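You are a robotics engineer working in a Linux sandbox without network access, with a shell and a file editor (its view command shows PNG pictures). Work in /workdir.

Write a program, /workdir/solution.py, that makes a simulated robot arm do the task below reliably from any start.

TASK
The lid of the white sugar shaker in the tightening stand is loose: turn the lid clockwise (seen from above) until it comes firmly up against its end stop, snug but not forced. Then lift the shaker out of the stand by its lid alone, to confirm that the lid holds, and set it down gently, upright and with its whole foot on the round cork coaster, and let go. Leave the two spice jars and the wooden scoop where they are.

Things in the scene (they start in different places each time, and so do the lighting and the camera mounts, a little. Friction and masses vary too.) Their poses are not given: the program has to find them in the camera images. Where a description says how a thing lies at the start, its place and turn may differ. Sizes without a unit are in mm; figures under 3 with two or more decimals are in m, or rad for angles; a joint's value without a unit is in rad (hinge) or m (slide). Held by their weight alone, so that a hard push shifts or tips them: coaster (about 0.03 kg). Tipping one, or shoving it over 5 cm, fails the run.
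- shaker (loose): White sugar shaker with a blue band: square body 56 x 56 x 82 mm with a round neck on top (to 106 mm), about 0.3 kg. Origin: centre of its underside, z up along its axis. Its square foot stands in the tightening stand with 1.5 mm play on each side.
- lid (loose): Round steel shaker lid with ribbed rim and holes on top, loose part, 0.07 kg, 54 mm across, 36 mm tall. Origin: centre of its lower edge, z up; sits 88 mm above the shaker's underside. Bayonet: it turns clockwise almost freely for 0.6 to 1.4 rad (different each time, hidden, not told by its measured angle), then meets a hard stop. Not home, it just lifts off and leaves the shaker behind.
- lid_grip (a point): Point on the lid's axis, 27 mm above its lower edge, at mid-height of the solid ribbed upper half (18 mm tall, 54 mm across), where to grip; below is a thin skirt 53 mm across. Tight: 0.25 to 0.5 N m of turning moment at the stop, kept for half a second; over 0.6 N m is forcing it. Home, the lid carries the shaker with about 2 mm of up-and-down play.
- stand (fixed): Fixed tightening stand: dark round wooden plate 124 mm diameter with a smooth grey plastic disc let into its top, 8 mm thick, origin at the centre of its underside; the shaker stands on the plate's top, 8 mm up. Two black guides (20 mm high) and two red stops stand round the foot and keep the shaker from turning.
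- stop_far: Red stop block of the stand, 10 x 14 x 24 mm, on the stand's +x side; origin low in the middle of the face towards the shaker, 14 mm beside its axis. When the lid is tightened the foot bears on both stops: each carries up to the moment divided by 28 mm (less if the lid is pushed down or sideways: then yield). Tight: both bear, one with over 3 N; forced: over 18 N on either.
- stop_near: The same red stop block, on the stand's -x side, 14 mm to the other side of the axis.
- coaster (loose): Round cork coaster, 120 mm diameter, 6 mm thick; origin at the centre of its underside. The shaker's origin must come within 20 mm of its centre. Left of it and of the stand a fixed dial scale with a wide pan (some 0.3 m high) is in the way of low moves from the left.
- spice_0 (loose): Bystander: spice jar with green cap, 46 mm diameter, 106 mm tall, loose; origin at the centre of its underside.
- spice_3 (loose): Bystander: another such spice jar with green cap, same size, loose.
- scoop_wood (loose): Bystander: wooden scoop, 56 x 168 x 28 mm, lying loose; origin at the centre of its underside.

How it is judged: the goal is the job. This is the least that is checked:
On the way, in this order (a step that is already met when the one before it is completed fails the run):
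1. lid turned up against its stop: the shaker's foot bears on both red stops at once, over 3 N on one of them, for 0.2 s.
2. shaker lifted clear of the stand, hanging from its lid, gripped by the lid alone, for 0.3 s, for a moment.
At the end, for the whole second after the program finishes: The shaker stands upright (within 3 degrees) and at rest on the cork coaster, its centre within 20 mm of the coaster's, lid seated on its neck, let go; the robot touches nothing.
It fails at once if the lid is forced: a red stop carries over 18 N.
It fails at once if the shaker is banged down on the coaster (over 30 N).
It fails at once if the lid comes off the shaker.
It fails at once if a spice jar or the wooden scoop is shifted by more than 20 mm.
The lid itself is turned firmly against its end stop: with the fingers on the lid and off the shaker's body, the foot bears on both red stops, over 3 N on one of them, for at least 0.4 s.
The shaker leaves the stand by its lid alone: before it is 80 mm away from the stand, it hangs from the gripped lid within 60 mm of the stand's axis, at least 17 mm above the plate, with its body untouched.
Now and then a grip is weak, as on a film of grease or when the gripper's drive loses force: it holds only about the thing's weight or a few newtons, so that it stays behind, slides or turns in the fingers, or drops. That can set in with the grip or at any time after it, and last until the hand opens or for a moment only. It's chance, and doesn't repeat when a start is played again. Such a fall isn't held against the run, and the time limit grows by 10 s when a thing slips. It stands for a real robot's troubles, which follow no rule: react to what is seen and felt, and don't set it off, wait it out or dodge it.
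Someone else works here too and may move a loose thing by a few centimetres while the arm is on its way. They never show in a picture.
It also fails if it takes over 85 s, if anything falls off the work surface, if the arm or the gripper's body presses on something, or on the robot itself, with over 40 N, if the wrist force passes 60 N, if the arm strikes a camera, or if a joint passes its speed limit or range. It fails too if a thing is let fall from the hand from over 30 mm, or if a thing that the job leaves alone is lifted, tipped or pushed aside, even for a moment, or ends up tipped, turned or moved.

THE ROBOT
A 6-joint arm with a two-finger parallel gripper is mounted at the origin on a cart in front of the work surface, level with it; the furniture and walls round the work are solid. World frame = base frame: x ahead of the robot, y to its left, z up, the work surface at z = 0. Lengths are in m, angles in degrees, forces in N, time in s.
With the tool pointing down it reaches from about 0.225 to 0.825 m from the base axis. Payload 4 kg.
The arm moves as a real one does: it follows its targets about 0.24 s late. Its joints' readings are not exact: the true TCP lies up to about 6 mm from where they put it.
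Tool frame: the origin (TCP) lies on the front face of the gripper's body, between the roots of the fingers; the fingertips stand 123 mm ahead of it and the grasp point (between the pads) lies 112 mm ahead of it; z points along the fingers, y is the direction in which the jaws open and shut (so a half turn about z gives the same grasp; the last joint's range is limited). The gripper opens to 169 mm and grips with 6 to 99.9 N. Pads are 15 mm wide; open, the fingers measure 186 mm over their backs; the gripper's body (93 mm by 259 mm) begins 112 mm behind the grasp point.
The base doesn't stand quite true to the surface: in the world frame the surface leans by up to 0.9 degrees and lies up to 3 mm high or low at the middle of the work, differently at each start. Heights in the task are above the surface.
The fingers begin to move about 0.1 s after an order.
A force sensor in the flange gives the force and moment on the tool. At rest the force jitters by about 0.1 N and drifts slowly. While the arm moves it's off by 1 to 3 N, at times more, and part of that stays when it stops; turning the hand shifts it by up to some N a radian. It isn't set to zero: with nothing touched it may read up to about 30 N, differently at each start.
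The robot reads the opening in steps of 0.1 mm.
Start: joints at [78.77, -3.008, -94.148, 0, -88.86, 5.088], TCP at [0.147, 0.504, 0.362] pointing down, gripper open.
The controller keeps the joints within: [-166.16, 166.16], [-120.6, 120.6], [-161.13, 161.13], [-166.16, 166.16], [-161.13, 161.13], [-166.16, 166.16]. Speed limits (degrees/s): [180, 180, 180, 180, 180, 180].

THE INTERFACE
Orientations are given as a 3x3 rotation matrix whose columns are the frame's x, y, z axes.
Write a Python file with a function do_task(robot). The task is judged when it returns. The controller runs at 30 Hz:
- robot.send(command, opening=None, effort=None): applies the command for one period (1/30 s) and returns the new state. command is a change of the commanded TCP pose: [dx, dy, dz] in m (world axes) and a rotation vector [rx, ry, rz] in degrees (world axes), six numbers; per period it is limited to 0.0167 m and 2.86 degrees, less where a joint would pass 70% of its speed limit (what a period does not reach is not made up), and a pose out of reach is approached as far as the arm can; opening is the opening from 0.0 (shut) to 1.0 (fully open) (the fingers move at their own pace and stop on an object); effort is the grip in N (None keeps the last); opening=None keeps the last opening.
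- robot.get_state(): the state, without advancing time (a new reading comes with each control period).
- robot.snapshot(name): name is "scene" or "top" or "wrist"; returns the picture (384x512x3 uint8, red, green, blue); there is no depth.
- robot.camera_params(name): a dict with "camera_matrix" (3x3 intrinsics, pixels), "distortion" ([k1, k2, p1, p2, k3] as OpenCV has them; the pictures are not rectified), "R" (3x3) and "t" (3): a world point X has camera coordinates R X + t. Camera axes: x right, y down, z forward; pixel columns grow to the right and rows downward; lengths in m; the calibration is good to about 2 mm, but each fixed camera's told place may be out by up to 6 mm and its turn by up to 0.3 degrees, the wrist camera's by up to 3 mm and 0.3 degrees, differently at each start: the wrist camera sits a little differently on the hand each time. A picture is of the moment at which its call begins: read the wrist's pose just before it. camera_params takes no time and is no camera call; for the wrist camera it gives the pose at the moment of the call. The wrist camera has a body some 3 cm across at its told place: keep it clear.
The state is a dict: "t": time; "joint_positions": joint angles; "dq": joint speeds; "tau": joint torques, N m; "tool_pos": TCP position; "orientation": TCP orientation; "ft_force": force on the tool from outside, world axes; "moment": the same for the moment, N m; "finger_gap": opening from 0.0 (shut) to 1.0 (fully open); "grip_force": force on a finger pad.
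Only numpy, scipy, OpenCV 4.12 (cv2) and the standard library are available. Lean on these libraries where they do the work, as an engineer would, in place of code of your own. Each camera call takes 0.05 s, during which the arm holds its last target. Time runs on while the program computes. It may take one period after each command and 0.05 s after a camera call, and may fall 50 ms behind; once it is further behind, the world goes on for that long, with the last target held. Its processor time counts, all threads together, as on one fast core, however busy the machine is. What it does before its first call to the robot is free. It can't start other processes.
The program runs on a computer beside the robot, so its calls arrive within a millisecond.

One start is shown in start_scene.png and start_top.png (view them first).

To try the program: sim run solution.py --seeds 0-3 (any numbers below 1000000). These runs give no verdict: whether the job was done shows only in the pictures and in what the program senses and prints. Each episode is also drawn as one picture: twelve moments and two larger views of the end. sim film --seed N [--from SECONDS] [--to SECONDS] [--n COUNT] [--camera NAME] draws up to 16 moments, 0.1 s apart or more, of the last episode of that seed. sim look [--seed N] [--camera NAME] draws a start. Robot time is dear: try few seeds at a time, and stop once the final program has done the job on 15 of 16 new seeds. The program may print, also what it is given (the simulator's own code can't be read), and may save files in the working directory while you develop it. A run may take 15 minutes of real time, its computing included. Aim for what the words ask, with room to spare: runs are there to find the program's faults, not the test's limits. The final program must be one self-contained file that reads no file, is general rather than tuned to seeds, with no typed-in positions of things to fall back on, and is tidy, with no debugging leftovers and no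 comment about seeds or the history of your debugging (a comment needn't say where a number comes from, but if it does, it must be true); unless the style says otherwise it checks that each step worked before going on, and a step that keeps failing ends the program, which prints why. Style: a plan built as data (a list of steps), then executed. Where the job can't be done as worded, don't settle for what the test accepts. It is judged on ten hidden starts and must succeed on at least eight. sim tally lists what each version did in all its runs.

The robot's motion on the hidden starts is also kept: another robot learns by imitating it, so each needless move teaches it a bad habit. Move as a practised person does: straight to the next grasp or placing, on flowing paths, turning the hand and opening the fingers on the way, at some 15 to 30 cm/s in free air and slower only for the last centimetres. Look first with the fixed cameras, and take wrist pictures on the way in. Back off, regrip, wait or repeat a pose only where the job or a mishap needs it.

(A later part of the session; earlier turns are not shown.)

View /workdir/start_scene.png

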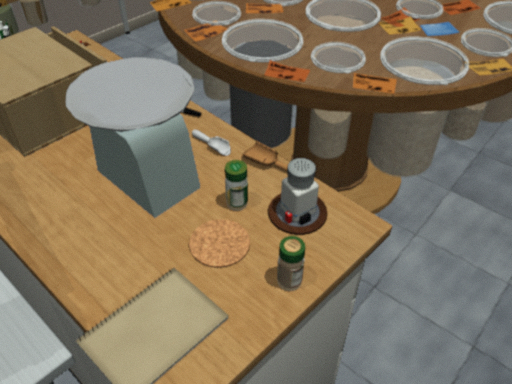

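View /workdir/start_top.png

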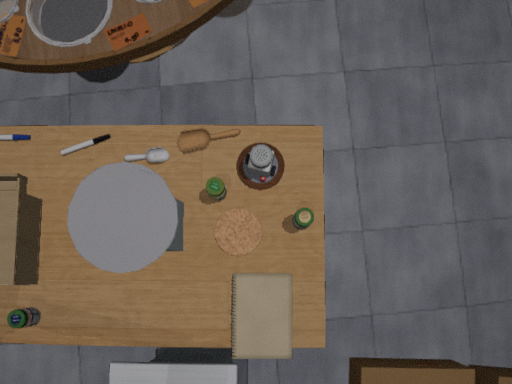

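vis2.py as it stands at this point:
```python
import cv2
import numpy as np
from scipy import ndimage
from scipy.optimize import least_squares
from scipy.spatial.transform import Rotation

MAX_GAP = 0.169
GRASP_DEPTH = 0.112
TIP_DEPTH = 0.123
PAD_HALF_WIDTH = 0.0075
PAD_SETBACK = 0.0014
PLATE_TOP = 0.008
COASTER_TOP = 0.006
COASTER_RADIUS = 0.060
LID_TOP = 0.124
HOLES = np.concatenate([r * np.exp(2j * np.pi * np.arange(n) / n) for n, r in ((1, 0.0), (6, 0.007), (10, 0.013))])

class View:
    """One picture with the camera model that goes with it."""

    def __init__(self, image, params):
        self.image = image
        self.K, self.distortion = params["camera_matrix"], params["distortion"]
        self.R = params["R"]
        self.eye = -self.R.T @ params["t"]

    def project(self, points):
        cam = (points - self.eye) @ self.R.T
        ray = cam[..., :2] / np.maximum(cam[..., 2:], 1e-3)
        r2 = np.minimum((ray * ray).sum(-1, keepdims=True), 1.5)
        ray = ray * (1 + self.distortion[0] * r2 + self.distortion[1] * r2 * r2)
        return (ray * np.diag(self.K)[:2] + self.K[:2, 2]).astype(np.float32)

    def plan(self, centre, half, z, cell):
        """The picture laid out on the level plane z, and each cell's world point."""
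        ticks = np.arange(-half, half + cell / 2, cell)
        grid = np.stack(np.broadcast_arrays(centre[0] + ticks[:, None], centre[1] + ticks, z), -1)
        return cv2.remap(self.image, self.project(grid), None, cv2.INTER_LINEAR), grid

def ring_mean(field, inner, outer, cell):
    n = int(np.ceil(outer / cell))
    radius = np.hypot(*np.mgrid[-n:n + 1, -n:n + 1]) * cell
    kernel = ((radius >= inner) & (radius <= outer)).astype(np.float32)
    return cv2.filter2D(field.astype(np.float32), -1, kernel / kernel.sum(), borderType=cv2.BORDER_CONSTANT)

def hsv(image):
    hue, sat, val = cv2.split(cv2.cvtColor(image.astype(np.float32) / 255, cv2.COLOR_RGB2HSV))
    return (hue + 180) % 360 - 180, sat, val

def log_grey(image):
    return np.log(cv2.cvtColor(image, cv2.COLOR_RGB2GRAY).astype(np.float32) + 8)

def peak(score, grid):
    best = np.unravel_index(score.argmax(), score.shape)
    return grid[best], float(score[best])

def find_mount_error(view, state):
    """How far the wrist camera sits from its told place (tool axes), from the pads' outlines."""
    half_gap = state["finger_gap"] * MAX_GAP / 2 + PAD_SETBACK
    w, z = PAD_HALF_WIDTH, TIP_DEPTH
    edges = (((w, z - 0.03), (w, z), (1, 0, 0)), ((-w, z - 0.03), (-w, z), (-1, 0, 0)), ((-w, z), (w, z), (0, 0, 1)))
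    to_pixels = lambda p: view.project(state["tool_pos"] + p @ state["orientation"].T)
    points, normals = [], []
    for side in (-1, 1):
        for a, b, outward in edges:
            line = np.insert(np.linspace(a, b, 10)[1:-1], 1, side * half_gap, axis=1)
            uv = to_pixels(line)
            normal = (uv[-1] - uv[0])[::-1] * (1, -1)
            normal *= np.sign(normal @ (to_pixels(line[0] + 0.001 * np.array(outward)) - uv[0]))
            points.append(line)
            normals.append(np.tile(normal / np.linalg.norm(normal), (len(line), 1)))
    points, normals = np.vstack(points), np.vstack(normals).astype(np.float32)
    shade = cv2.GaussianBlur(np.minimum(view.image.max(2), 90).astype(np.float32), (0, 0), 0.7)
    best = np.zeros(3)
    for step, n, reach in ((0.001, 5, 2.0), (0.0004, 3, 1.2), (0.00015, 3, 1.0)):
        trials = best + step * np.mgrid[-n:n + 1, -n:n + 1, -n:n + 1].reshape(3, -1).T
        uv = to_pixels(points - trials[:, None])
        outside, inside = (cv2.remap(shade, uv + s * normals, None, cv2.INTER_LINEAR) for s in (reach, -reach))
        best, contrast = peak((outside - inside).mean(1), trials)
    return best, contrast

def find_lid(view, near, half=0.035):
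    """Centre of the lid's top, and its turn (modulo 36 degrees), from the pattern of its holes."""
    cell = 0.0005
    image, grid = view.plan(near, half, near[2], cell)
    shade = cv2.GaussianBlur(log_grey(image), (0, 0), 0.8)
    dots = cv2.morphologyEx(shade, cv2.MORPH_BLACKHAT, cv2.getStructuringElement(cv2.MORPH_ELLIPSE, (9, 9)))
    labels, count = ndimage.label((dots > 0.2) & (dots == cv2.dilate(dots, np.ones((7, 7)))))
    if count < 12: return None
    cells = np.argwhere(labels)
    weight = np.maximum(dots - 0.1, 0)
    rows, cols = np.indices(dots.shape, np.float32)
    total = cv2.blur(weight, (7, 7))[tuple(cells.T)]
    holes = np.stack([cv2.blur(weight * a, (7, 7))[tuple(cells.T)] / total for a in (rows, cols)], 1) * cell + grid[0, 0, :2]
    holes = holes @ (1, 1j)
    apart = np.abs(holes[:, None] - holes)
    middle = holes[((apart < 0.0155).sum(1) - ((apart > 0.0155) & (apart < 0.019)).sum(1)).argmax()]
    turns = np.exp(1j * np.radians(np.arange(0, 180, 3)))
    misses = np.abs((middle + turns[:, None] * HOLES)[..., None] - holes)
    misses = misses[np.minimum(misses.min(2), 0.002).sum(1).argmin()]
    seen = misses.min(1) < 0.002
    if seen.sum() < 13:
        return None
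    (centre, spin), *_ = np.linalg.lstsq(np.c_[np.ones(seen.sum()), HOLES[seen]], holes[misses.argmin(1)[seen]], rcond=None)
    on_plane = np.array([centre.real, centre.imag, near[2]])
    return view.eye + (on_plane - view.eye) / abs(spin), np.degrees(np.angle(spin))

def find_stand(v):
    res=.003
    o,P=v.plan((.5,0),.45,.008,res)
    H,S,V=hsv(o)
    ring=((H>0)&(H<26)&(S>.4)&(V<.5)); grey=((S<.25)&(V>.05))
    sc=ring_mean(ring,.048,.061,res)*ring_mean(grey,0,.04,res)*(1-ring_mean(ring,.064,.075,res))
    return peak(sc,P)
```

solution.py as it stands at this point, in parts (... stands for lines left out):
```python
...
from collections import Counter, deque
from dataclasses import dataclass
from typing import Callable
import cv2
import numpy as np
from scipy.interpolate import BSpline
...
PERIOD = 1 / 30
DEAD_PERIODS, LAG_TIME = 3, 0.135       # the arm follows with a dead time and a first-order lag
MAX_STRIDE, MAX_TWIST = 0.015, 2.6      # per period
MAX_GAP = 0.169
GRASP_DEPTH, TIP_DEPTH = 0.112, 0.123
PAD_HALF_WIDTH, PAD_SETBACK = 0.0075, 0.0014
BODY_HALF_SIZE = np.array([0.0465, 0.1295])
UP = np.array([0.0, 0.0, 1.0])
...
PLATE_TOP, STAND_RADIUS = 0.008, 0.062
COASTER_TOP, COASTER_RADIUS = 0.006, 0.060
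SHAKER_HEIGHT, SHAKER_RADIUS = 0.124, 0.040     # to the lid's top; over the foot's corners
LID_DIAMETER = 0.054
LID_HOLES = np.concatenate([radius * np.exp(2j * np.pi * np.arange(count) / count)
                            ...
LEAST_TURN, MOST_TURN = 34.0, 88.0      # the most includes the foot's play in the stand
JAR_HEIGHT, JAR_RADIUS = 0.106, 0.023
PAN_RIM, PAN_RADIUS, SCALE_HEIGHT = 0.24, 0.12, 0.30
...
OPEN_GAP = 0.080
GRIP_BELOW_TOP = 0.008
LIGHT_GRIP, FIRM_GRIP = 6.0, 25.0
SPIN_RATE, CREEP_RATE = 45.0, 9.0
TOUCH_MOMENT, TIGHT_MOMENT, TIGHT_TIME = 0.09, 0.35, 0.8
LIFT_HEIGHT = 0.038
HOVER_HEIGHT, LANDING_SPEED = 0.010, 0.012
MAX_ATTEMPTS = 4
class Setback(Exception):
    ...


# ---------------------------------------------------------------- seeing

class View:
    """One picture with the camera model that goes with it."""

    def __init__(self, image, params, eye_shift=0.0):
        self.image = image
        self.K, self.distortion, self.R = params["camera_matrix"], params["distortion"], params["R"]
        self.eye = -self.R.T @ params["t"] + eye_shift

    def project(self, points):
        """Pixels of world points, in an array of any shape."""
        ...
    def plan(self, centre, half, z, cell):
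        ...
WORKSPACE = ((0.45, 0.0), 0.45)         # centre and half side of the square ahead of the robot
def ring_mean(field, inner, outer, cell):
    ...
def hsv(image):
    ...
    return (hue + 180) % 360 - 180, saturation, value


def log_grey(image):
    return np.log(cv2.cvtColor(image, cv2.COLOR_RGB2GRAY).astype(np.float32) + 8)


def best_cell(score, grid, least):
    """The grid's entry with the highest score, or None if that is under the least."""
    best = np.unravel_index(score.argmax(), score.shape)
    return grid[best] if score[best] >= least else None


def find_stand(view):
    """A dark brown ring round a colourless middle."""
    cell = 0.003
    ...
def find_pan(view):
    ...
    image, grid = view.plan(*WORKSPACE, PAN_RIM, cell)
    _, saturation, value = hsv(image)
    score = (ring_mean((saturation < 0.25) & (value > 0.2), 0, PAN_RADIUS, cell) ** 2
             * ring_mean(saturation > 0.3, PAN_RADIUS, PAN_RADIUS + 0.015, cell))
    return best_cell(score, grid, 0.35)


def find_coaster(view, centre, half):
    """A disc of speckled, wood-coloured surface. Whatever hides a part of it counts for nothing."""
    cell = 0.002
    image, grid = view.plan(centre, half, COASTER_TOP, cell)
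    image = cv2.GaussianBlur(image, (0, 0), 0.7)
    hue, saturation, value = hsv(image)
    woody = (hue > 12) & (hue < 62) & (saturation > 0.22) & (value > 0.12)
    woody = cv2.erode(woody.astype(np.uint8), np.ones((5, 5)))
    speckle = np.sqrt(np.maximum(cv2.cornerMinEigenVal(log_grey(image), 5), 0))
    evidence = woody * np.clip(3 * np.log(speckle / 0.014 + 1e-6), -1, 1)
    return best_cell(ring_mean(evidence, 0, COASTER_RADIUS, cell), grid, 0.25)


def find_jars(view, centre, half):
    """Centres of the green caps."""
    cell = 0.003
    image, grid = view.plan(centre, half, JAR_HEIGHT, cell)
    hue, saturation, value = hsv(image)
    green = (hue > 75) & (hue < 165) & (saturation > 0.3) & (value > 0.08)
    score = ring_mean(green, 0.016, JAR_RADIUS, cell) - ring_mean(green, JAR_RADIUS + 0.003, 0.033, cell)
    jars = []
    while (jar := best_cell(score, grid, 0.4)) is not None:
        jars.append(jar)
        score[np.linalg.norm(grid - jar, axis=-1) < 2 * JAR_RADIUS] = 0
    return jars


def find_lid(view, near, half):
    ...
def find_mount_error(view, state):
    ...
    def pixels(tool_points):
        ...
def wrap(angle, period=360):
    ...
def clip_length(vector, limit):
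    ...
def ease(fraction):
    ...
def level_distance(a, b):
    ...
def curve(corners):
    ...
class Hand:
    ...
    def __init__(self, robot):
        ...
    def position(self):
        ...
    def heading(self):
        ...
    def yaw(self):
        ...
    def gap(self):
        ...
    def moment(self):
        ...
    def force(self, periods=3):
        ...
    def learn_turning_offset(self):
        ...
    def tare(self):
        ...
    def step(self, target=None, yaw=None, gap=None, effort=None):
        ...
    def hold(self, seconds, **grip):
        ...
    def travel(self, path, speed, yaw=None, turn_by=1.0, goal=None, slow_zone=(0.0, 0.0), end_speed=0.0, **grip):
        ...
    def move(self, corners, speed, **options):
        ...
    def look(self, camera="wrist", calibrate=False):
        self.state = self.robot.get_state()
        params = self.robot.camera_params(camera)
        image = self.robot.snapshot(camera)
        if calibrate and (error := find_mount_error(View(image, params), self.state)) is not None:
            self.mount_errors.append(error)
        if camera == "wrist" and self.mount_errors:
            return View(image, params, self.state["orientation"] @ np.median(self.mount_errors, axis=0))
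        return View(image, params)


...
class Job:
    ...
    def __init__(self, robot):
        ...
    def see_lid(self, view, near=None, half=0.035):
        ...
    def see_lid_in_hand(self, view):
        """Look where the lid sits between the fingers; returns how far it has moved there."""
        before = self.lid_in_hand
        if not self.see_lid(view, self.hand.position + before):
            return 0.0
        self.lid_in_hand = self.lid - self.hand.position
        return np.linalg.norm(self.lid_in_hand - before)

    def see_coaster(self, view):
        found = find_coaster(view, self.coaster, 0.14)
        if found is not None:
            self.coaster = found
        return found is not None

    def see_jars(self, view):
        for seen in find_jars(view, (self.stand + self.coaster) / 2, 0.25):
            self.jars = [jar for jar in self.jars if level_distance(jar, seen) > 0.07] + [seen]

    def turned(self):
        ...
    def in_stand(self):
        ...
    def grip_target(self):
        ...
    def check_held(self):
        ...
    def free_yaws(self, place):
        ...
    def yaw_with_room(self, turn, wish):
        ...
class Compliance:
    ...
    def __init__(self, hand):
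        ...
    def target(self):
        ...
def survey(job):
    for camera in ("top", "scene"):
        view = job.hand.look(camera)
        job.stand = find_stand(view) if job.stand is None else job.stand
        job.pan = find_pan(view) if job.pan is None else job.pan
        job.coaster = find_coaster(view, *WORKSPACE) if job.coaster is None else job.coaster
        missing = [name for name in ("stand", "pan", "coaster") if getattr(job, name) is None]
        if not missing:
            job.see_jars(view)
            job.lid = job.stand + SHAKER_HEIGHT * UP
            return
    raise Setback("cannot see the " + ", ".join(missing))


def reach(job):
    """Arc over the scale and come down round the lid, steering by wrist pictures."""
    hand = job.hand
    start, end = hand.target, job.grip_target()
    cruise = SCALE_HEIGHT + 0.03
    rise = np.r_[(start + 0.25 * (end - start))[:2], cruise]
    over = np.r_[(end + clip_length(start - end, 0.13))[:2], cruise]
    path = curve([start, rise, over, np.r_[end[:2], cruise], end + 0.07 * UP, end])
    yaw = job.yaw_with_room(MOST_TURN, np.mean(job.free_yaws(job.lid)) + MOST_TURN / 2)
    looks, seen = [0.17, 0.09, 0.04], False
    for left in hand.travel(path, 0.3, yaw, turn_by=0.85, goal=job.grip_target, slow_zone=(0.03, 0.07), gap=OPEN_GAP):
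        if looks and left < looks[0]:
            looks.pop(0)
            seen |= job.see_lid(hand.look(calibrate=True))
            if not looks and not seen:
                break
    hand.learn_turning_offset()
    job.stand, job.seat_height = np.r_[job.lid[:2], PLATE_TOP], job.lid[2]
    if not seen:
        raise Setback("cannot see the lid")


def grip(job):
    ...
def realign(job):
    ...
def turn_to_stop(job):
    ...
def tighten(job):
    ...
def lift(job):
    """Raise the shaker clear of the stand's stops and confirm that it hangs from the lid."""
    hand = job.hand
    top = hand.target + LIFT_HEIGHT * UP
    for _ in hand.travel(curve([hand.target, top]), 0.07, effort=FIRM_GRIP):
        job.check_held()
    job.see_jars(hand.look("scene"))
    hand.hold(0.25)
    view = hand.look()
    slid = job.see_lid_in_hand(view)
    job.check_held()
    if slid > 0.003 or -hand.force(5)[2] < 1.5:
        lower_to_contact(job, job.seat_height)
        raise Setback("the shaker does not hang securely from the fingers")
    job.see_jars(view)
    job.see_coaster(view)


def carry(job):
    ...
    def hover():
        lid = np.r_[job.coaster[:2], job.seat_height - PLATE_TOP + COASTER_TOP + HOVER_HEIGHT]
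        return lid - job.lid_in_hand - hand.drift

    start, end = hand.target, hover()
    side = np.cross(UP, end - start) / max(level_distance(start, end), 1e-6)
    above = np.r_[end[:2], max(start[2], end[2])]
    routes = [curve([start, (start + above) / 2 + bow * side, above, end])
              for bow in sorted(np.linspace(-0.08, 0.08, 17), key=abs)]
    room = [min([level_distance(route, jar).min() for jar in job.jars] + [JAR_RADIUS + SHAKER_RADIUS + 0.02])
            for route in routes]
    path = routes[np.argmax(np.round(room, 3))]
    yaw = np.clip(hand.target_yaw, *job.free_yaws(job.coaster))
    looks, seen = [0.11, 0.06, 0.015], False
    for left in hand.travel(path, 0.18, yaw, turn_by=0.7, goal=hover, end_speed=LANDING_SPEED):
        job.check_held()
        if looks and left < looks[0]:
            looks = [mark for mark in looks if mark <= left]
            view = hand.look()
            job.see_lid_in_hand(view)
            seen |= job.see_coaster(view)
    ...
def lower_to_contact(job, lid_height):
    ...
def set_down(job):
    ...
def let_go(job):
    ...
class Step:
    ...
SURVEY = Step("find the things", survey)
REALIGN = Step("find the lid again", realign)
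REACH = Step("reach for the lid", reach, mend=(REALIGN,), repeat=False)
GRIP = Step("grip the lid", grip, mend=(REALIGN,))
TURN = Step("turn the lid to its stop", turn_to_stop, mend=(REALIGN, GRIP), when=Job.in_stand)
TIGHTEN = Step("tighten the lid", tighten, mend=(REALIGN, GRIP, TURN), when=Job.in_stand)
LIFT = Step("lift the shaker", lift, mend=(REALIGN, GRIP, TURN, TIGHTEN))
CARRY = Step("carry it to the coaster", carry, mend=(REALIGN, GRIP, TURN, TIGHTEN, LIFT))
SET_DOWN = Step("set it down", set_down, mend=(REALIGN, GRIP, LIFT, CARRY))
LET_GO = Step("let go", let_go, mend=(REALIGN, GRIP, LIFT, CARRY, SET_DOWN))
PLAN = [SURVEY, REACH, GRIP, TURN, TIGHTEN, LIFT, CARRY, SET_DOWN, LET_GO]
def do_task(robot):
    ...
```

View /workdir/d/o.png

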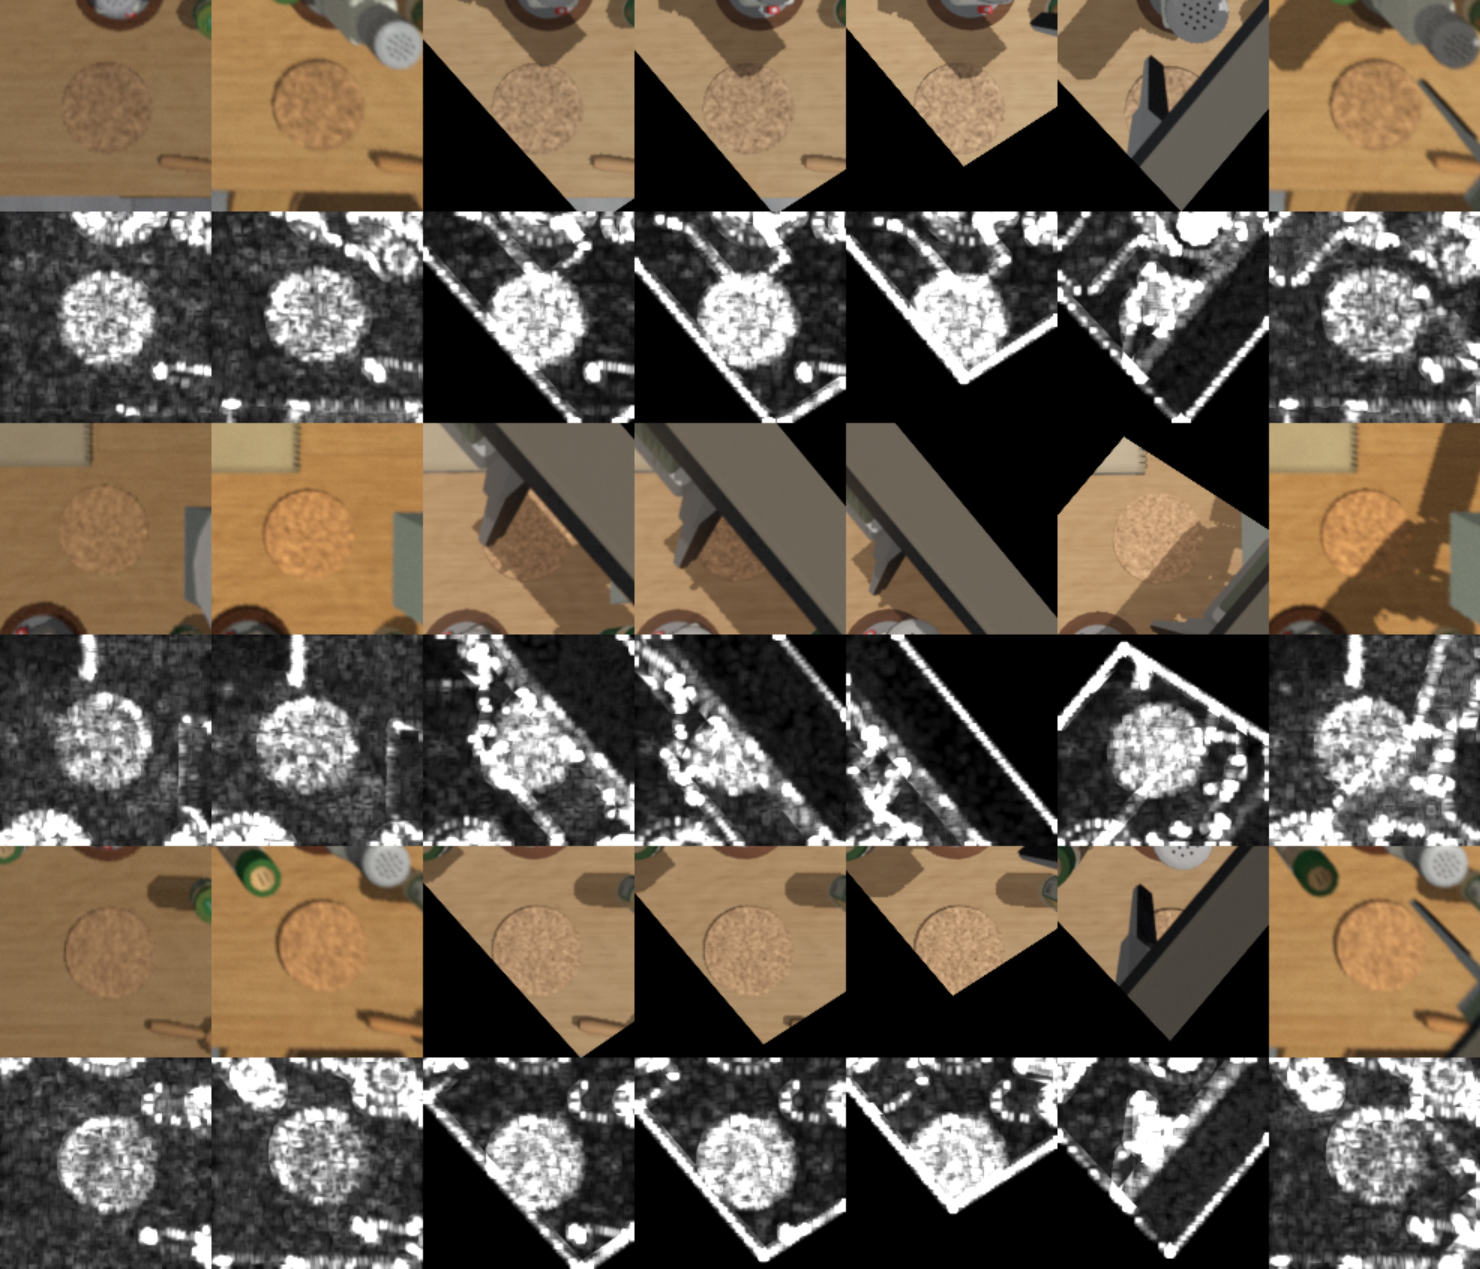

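```bash
cd /workdir; python3 - <<'E'
s=open('solution.py').read()
def rep(a,b):
    global s
    assert s.count(a)==1,a
    s=s.replace(a,b)
a=s.index('    for camera in ("top", "scene"):');b=s.index('def reach(job)')
s=s[:a]+'''    view = job.hand.look("top")
    job.stand, job.pan, job.coaster = find_stand(view), find_pan(view), find_coaster(view, *WORKSPACE)
    missing = [name for name in ("stand", "pan", "coaster") if getattr(job, name) is None]
    if missing:
        raise Setback("cannot see the " + ", ".join(missing))
    job.jars = find_jars(view, (job.stand + job.coaster) / 2, 0.25)
    job.lid = job.stand + SHAKER_HEIGHT * UP


'''+s[b:]
rep('''        for seen in find_jars(view, (self.stand + self.coaster) / 2, 0.25):
            self.jars = [jar for jar in self.jars if level_distance(jar, seen) > 0.07] + [seen]
''','''        self.jars = [(find_jars(view, jar, 0.08) + [jar])[0] for jar in self.jars]
''')
rep('"""Centres of the green caps."""','"""Centres of the green caps, the clearest first."""')
rep("(hue > 75)","(hue > 65)")
rep("- ring_mean(green, JAR_RADIUS + 0.003, 0.033, cell)","- 0.7 * ring_mean(green, JAR_RADIUS + 0.003, 0.033, cell)")
rep('''        if calibrate and (error := find_mount_error(View(image, params), self.state)) is not None:
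            self.mount_errors.append(error)
        if camera == "wrist" and self.mount_errors:
            return View(image, params, self.state["orientation"] @ np.median(self.mount_errors, axis=0))
        return View(image, params)
''','''        view = View(image, params)
        if camera != "wrist":
            return view
        axes = self.state["orientation"]
        if calibrate and (error := find_mount_error(view, self.state)) is not None:
            self.mount_errors.append(error)
        if self.mount_errors:
            view.eye += axes @ np.median(self.mount_errors, axis=0)
        body_edge = view.project(self.state["tool_pos"] + BODY_HALF_SIZE[0] * axes[:, 0])
        view.image[int(body_edge[1]):] = 0
        return view
''')
rep('''    def __init__(self, image, params, eye_shift=0.0):
        self.image = image''','''    def __init__(self, image, params):
        self.image = image.copy()''')
rep(' + eye_shift','')
rep('''    job.see_jars(hand.look("scene"))
    hand.hold(0.25)
''','''    overview = hand.look("scene")
    job.see_jars(overview)
    job.see_coaster(overview)
    hand.hold(0.25)
''')
rep('''    job.see_jars(view)
    job.see_coaster(view)


def carry''','''

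def carry''')
rep('''    view = hand.look()
    slid = job.see_lid_in_hand(view)''','''    slid = job.see_lid_in_hand(hand.look())''')
rep('''    def see_coaster(self, view):
        found = find_coaster(view, self.coaster, 0.14)
''','''    def see_coaster(self, view, least=0.55):
        found = find_coaster(view, self.coaster, 0.14, least)
''')
rep("def find_coaster(view, centre, half):","def find_coaster(view, centre, half, least=0.4):")
rep("grid, 0.25)\n\n\ndef find_jars","grid, least)\n\n\ndef find_jars")
rep("seen |= job.see_coaster(view)","seen |= job.see_coaster(view, 0.35)")
rep("    job.see_coaster(view)\n    if not job.see_lid(view, standing)","    job.see_coaster(view, 0.35)\n    if not job.see_lid(view, standing)")
open('solution.py','w').write(s)
E
cat > dev.py <<'E'
import pickle,time,sys,types,numpy as np
S=types.ModuleType('S');sys.modules['S']=S
exec(compile(open('/workdir/solution.py').read(),'solution','exec'),S.__dict__)
def do_task(robot):
    log=[];pics=[];ev=[];cur={'n':'','job':None}
    for st in [v for v in vars(S).values() if isinstance(v,S.Step)]:
        def w(job,f=st.action):
            cur['n']=f.__name__;cur['job']=job;f(job)
        object.__setattr__(st,'action',w)
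    step=S.Hand.step;look=S.Hand.look;bc=S.best_cell;fc=S.find_coaster;fl=S.find_lid
    def st(h,*a,**k):
        step(h,*a,**k);log.append(dict(n=cur['n'],s=h.state,tg=h.target,ty=h.target_yaw,pos=h.position,yaw=h.yaw,F=h.force(1),M=h.moment,drift=h.drift.copy()))
    def lk(h,camera='wrist',**k):
        v=look(h,camera,**k);pics.append((cur['n'],camera,h.state['t'],v.image,v.K,v.distortion,v.R,v.eye));return v
    def b(sc,g,l): cur['sc']=float(sc.max());return bc(sc,g,l)
    def c(*a): r=fc(*a);ev.append((cur['n'],cur['job'].hand.state['t'],'coaster',r,cur['sc']));return r
    def l(*a):
        r=fl(*a);h=cur['job'].hand;ev.append((cur['n'],h.state['t'],'lid',r,h.position,h.yaw));return r
    S.Hand.step=st;S.Hand.look=lk;S.best_cell=b;S.find_coaster=c;S.find_lid=l
    try: S.do_task(robot)
    finally:
        j=cur['job']
        pickle.dump(dict(log=log,pics=pics,ev=ev,jars=j.jars,pan=j.pan,stand=j.stand,coaster=j.coaster,lid=j.lid,me=j.hand.mount_errors),open('/workdir/d/r_%d.pkl'%time.time_ns(),'wb'))
E
cat > rep.py <<'E'
import pickle,glob,sys,numpy as np,itertools
np.set_printoptions(precision=1,suppress=True,linewidth=200)
n=int(sys.argv[1]);mode=sys.argv[2] if len(sys.argv)>2 else ''
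F=sorted(glob.glob('d/r_*.pkl'))[-n:]
if len(sys.argv)>3: F=[F[int(i)] for i in sys.argv[3].split(',')]
for k,f in enumerate(F):
    d=pickle.load(open(f,'rb'));L=d['log']
    print('==',k,'stand',d['stand'][:2]*1000,'final off %.1f'%(1000*np.linalg.norm((d['lid']-d['coaster'])[:2])),'T %.1f'%L[-1]['s']['t'])
    G=[(n,list(g)) for n,g in itertools.groupby(L,lambda l:l['n'])]
    if 's' in mode:
      for n,g in G:
        Fs=np.array([l['F'] for l in g]);M=np.array([l['M'] for l in g])
        print('  %-13s t%.1f +%.1f yaw %.1f..%.1f Mmax %.2f Mend %.2f Fxy %.1f Fz %.1f..%.1f'%(n,g[0]['s']['t'],g[-1]['s']['t']-g[0]['s']['t'],g[0]['yaw'],g[-1]['yaw'],M.max(),M[-1],np.linalg.norm(Fs[:,:2],axis=1).max(),Fs[:,2].min(),Fs[:,2].max()),g[-1]['pos']*1000)
    if 'e' in mode:
      for e in d['ev']:
        if e[2]=='coaster': print('   ',e[0],'%.1f coaster'%e[1],None if e[3] is None else e[3][:2]*1000,'%.2f'%e[4])
        else: print('   ',e[0],'%.1f lid'%e[1],None if e[3] is None else (str(e[3][0]*1000),str((e[3][0]-e[4])*1000),'%.1f'%((e[3][1]-e[5])%180)))
    if 'l' in mode:
      i0=[i for i,l in enumerate(L) if l['n']=='tighten'];i0=i0[0] if i0 else 150
      for l in L[i0-8:i0+12]+L[i0+12::3]: print('   ',l['n'],'%.2f'%l['s']['t'],l['tg']*1000,l['pos']*1000,'%.2f %.2f'%(l['ty'],l['yaw']),l['F'],'%.3f'%l['M'],'%.1f %.1f'%(l['s']['finger_gap']*169,l['s']['grip_force']))
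E
sim run dev.py --seeds 0-2; python3 rep.py 3 se; python3 rep.py 3 l 1
```

```text
seed 0: ran (9.45 s)
  peaks (forces smoothed over 0.04 s; joint_speed as a share of its limit): {'wrist_N': 2.61, 'joint_speed': 0.28}
  printed:
    Setback while trying to grip the lid: the fingers are not round the lid.
    Setback while trying to find the lid again: cannot see the lid of an upright shaker.
    Setback while trying to find the lid again: cannot see the lid of an upright shaker.
    Setback while trying to find the lid again: cannot see the lid of an upright shaker.
    Giving up: cannot find the lid again: cannot see the lid of an upright shaker.
seed 1: ran (9.68 s)
  peaks (forces smoothed over 0.04 s; joint_speed as a share of its limit): {'wrist_N': 2.61, 'joint_speed': 0.24}
  printed:
    Setback while trying to grip the lid: the fingers are not round the lid.
    Setback while trying to find the lid again: cannot see the lid of an upright shaker.
    Setback while trying to find the lid again: cannot see the lid of an upright shaker.
    Setback while trying to find the lid again: cannot see the lid of an upright shaker.
    Giving up: cannot find the lid again: cannot see the lid of an upright shaker.
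seed 2: ran (9.38 s)
  peaks (forces smoothed over 0.04 s; joint_speed as a share of its limit): {'wrist_N': 2.28, 'joint_speed': 0.29}
  printed:
    Setback while trying to grip the lid: the fingers are not round the lid.
    Setback while trying to find the lid again: cannot see the lid of an upright shaker.
    Setback while trying to find the lid again: cannot see the lid of an upright shaker.
    Setback while trying to find the lid again: cannot see the lid of an upright shaker.
    Giving up: cannot find the lid again: cannot see the lid of an upright shaker.
seed 0 drawn, picture: /workdir/pics/film_22_0.png
seed 1 drawn, picture: /workdir/pics/film_22_1.png
seed 2 drawn, picture: /workdir/pics/film_22_2.png
3 run
== 0 stand [ 480.3 -206.5] final off 161.2 T 8.1
  reach         t0.1 +4.2 yaw 73.7..-49.0 Mmax -0.00 Mend -0.00 Fxy 13.0 Fz -17.9..-13.6 [ 480.4 -205.7  141. ]
  grip          t4.4 +0.2 yaw -49.0..-48.9 Mmax -0.01 Mend -0.01 Fxy 6.8 Fz -17.0..-16.1 [ 480.3 -205.6  131.4]
  realign       t4.7 +3.4 yaw -48.9..-48.9 Mmax -0.00 Mend -0.02 Fxy 7.5 Fz -18.4..-14.8 [ 480.2 -205.8  238.8]
    survey 0.0 coaster [ 640. -228.] 0.92
    reach 3.0 lid ('[ 480.3 -206.5  138.7]', '[  21.   -39.8 -184.6]', '104.6')
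    reach 3.4 lid None
    reach 3.7 lid None
    grip 4.6 lid None
    realign 5.0 lid None
    realign 6.2 lid None
    realign 6.5 lid None
    realign 6.8 lid None
    realign 7.2 lid None
    realign 7.5 lid None
    realign 7.8 lid None
    realign 8.1 lid None
== 1 stand [ 624.8 -208.6] final off 192.4 T 8.3
  reach         t0.1 +4.5 yaw 73.8..-22.8 Mmax -0.09 Mend -0.14 Fxy 10.3 Fz -6.1..-2.0 [ 625.5 -207.5  139.8]
  grip          t4.6 +0.2 yaw -22.8..-22.8 Mmax -0.13 Mend -0.14 Fxy 6.9 Fz -4.6..-3.6 [ 625.5 -207.5  131.4]
  realign       t4.9 +3.4 yaw -22.8..-22.8 Mmax -0.12 Mend -0.13 Fxy 7.7 Fz -6.0..-3.1 [ 625.4 -207.7  240.3]
    survey 0.0 coaster [ 454. -120.] 0.81
    reach 3.2 lid ('[ 625.1 -207.6  136.8]', '[  36.3  -43.7 -187.2]', '102.5')
    reach 3.6 lid ('[ 624.8 -208.6  138.8]', '[   4.2   -1.9 -128.9]', '104.9')
    reach 4.0 lid None
    grip 4.8 lid None
    realign 5.2 lid None
    realign 6.4 lid None
    realign 6.8 lid None
    realign 7.1 lid None
    realign 7.4 lid None
    realign 7.7 lid None
    realign 8.1 lid None
    realign 8.3 lid None
== 2 stand [ 436.8 -207.7] final off 183.3 T 8.0
  reach         t0.1 +4.2 yaw 73.6..-57.2 Mmax 0.04 Mend 0.04 Fxy 6.2 Fz -16.3..-11.6 [ 437.  -207.3  138.4]
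  grip          t4.3 +0.2 yaw -57.2..-57.2 Mmax 0.04 Mend 0.02 Fxy 3.4 Fz -14.2..-13.3 [ 436.9 -207.1  128.6]
  realign       t4.6 +3.4 yaw -57.2..-57.2 Mmax 0.05 Mend 0.04 Fxy 4.5 Fz -15.8..-13.0 [ 436.8 -207.1  236.1]
    survey 0.0 coaster [ 620. -210.] 0.78
    reach 3.0 lid ('[ 436.8 -207.7  135.9]', '[  17.8  -45.4 -187.5]', '85.1')
    reach 3.3 lid None
    reach 3.6 lid None
    grip 4.5 lid None
    realign 4.9 lid None
    realign 6.1 lid None
    realign 6.5 lid None
    realign 6.8 lid None
    realign 7.1 lid None
    realign 7.4 lid None
    realign 7.8 lid None
    realign 8.0 lid None
== 0 stand [ 624.8 -208.6] final off 192.4 T 8.3
    realign 5.02 [ 623.4 -206.6  128.3] [ 625.5 -207.5  130.4] -22.61 -22.75 [-1.  -6.7 -3.7] -0.139 80.0 0.0
    realign 5.05 [ 623.4 -206.6  128.3] [ 625.5 -207.5  130.3] -22.61 -22.75 [-1.1 -6.6 -3.6] -0.138 80.0 0.0
    realign 5.08 [ 623.4 -206.6  128.3] [ 625.5 -207.5  130.2] -22.61 -22.75 [-1.1 -6.3 -3.6] -0.141 80.0 0.0
    realign 5.12 [ 623.4 -206.6  128.3] [ 625.5 -207.5  130.2] -22.61 -22.75 [-0.8 -6.6 -3.4] -0.132 80.0 0.0
    realign 5.15 [ 623.4 -206.6  128.3] [ 625.5 -207.5  130.1] -22.61 -22.75 [-0.9 -6.5 -3.3] -0.127 80.0 0.0
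    realign 5.18 [ 623.4 -206.6  128.3] [ 625.5 -207.5  130.1] -22.61 -22.75 [-1.  -6.4 -3.3] -0.137 80.0 0.0
    realign 5.27 [ 623.4 -206.6  128.8] [ 625.5 -207.5  130. ] -22.61 -22.75 [-1.  -6.2 -3.5] -0.139 80.0 0.0
    realign 5.30 [ 623.4 -206.6  131.3] [ 625.5 -207.5  129.9] -22.61 -22.75 [-0.9 -6.5 -3.6] -0.133 80.0 0.0
    realign 5.33 [ 623.4 -206.6  133.6] [ 625.5 -207.5  130. ] -22.61 -22.75 [-1.1 -6.2 -3.7] -0.131 80.0 0.0
    realign 5.37 [ 623.4 -206.6  136.6] [ 625.5 -207.5  130. ] -22.61 -22.75 [-0.8 -6.3 -3.2] -0.138 80.0 0.0
    realign 5.40 [ 623.4 -206.6  140.1] [ 625.5 -207.5  130. ] -22.61 -22.75 [-0.8 -6.7 -3.5] -0.130 80.0 0.0
    realign 5.43 [ 623.4 -206.6  144.2] [ 625.3 -207.4  130. ] -22.61 -22.75 [-0.7 -6.7 -4.2] -0.131 80.0 0.0
    realign 5.47 [ 623.4 -206.6  148.9] [ 624.9 -207.2  130.4] -22.61 -22.75 [-1.1 -6.5 -4.9] -0.135 80.0 0.0
    realign 5.50 [ 623.4 -206.6  154.2] [ 624.4 -207.1  131.5] -22.61 -22.75 [-1.  -6.8 -5.2] -0.138 80.0 0.0
    realign 5.53 [ 623.4 -206.6  160. ] [ 623.9 -206.9  133.3] -22.61 -22.75 [-0.5 -6.4 -5.2] -0.127 80.0 0.0
    realign 5.57 [ 623.4 -206.6  166.5] [ 623.6 -206.9  136. ] -22.61 -22.75 [-0.7 -5.8 -5. ] -0.130 80.0 0.0
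    realign 5.60 [ 623.4 -206.6  172.9] [ 623.8 -206.9  139.5] -22.61 -22.75 [-1.7 -5.8 -6. ] -0.139 80.0 0.0
    realign 5.63 [ 623.4 -206.6  179.1] [ 624.1 -207.   143.7] -22.61 -22.75 [-0.6 -6.  -5.2] -0.144 80.0 0.0
    realign 5.67 [ 623.4 -206.6  184.9] [ 624.4 -207.1  148.4] -22.61 -22.75 [-1.  -7.  -5.3] -0.135 80.0 0.0
    realign 5.70 [ 623.4 -206.6  190.5] [ 624.7 -207.1  153.6] -22.61 -22.75 [-1.4 -6.9 -5.4] -0.136 80.0 0.0
    realign 5.73 [ 623.4 -206.6  195.8] [ 625.1 -207.2  159. ] -22.61 -22.75 [-1.3 -5.6 -4.4] -0.140 80.0 0.0
    realign 5.83 [ 623.4 -206.6  209.9] [ 625.7 -207.5  175.9] -22.61 -22.76 [-0.8 -6.4 -4.1] -0.131 80.0 0.0
    realign 5.93 [ 623.4 -206.6  221.3] [ 626.  -207.7  191.9] -22.61 -22.77 [-1.  -6.5 -4.3] -0.133 80.0 0.0
    realign 6.03 [ 623.4 -206.6  230. ] [ 625.9 -207.7  206. ] -22.61 -22.77 [-1.  -7.2 -3.1] -0.134 80.0 0.0
    realign 6.13 [ 623.4 -206.6  236. ] [ 625.8 -207.8  217.7] -22.61 -22.78 [-0.8 -6.  -4.3] -0.130 80.0 0.0
    realign 6.23 [ 623.4 -206.6  238.8] [ 625.7 -207.8  226.8] -22.61 -22.78 [-1.2 -5.8 -4. ] -0.133 80.0 0.0
    realign 6.33 [ 623.4 -206.6  238.8] [ 625.6 -207.7  233.2] -22.61 -22.78 [-1.5 -6.1 -4.3] -0.136 80.0 0.0
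    realign 6.43 [ 623.4 -206.6  238.8] [ 625.5 -207.7  236.7] -22.61 -22.78 [-0.7 -5.8 -3.9] -0.134 80.0 0.0
    realign 6.58 [ 623.4 -206.6  238.8] [ 625.3 -207.7  238.9] -22.61 -22.78 [-0.8 -6.4 -4.3] -0.130 80.0 0.0
    realign 6.68 [ 623.4 -206.6  238.8] [ 625.3 -207.7  239.5] -22.61 -22.78 [-0.9 -6.4 -4.5] -0.132 80.0 0.0
    realign 6.78 [ 623.4 -206.6  238.8] [ 625.3 -207.7  239.8] -22.61 -22.78 [-0.8 -6.5 -4.4] -0.134 80.0 0.0
    realign 6.93 [ 623.4 -206.6  238.8] [ 625.3 -207.7  240.1] -22.61 -22.78 [-0.8 -6.1 -4.5] -0.124 80.0 0.0
    realign 7.03 [ 623.4 -206.6  238.8] [ 625.3 -207.7  240.2] -22.61 -22.78 [-0.3 -6.3 -4.5] -0.130 80.0 0.0
    realign 7.18 [ 623.4 -206.6  238.8] [ 625.4 -207.7  240.3] -22.61 -22.78 [-0.8 -6.6 -4.5] -0.132 80.0 0.0
    realign 7.28 [ 623.4 -206.6  238.8] [ 625.4 -207.7  240.3] -22.61 -22.78 [-0.4 -6.4 -4.4] -0.132 80.0 0.0
    realign 7.38 [ 623.4 -206.6  238.8] [ 625.4 -207.7  240.3] -22.61 -22.78 [-0.6 -6.3 -4.3] -0.122 80.0 0.0
    realign 7.53 [ 623.4 -206.6  238.8] [ 625.4 -207.7  240.3] -22.61 -22.78 [-0.7 -6.4 -4.7] -0.131 80.0 0.0
    realign 7.63 [ 623.4 -206.6  238.8] [ 625.4 -207.7  240.3] -22.61 -22.78 [-0.6 -6.1 -4.3] -0.139 80.0 0.0
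    realign 7.78 [ 623.4 -206.6  238.8] [ 625.4 -207.7  240.3] -22.61 -22.78 [-0.8 -6.6 -4.5] -0.125 80.0 0.0
    realign 7.88 [ 623.4 -206.6  238.8] [ 625.4 -207.7  240.3] -22.61 -22.77 [-0.8 -6.5 -4.2] -0.129 80.0 0.0
    realign 7.98 [ 623.4 -206.6  238.8] [ 625.4 -207.7  240.3] -22.61 -22.77 [-0.7 -6.6 -4.3] -0.127 80.0 0.0
    realign 8.13 [ 623.4 -206.6  238.8] [ 625.4 -207.7  240.3] -22.61 -22.77 [-0.7 -6.3 -4.4] -0.133 80.0 0.0
    realign 8.23 [ 623.4 -206.6  238.8] [ 625.4 -207.7  240.3] -22.61 -22.77 [-0.5 -6.3 -4.5] -0.132 80.0 0.0
    realign 8.33 [ 623.4 -206.6  238.8] [ 625.4 -207.7  240.3] -22.61 -22.78 [-0.6 -6.4 -4.2] -0.134 80.0 0.0
```

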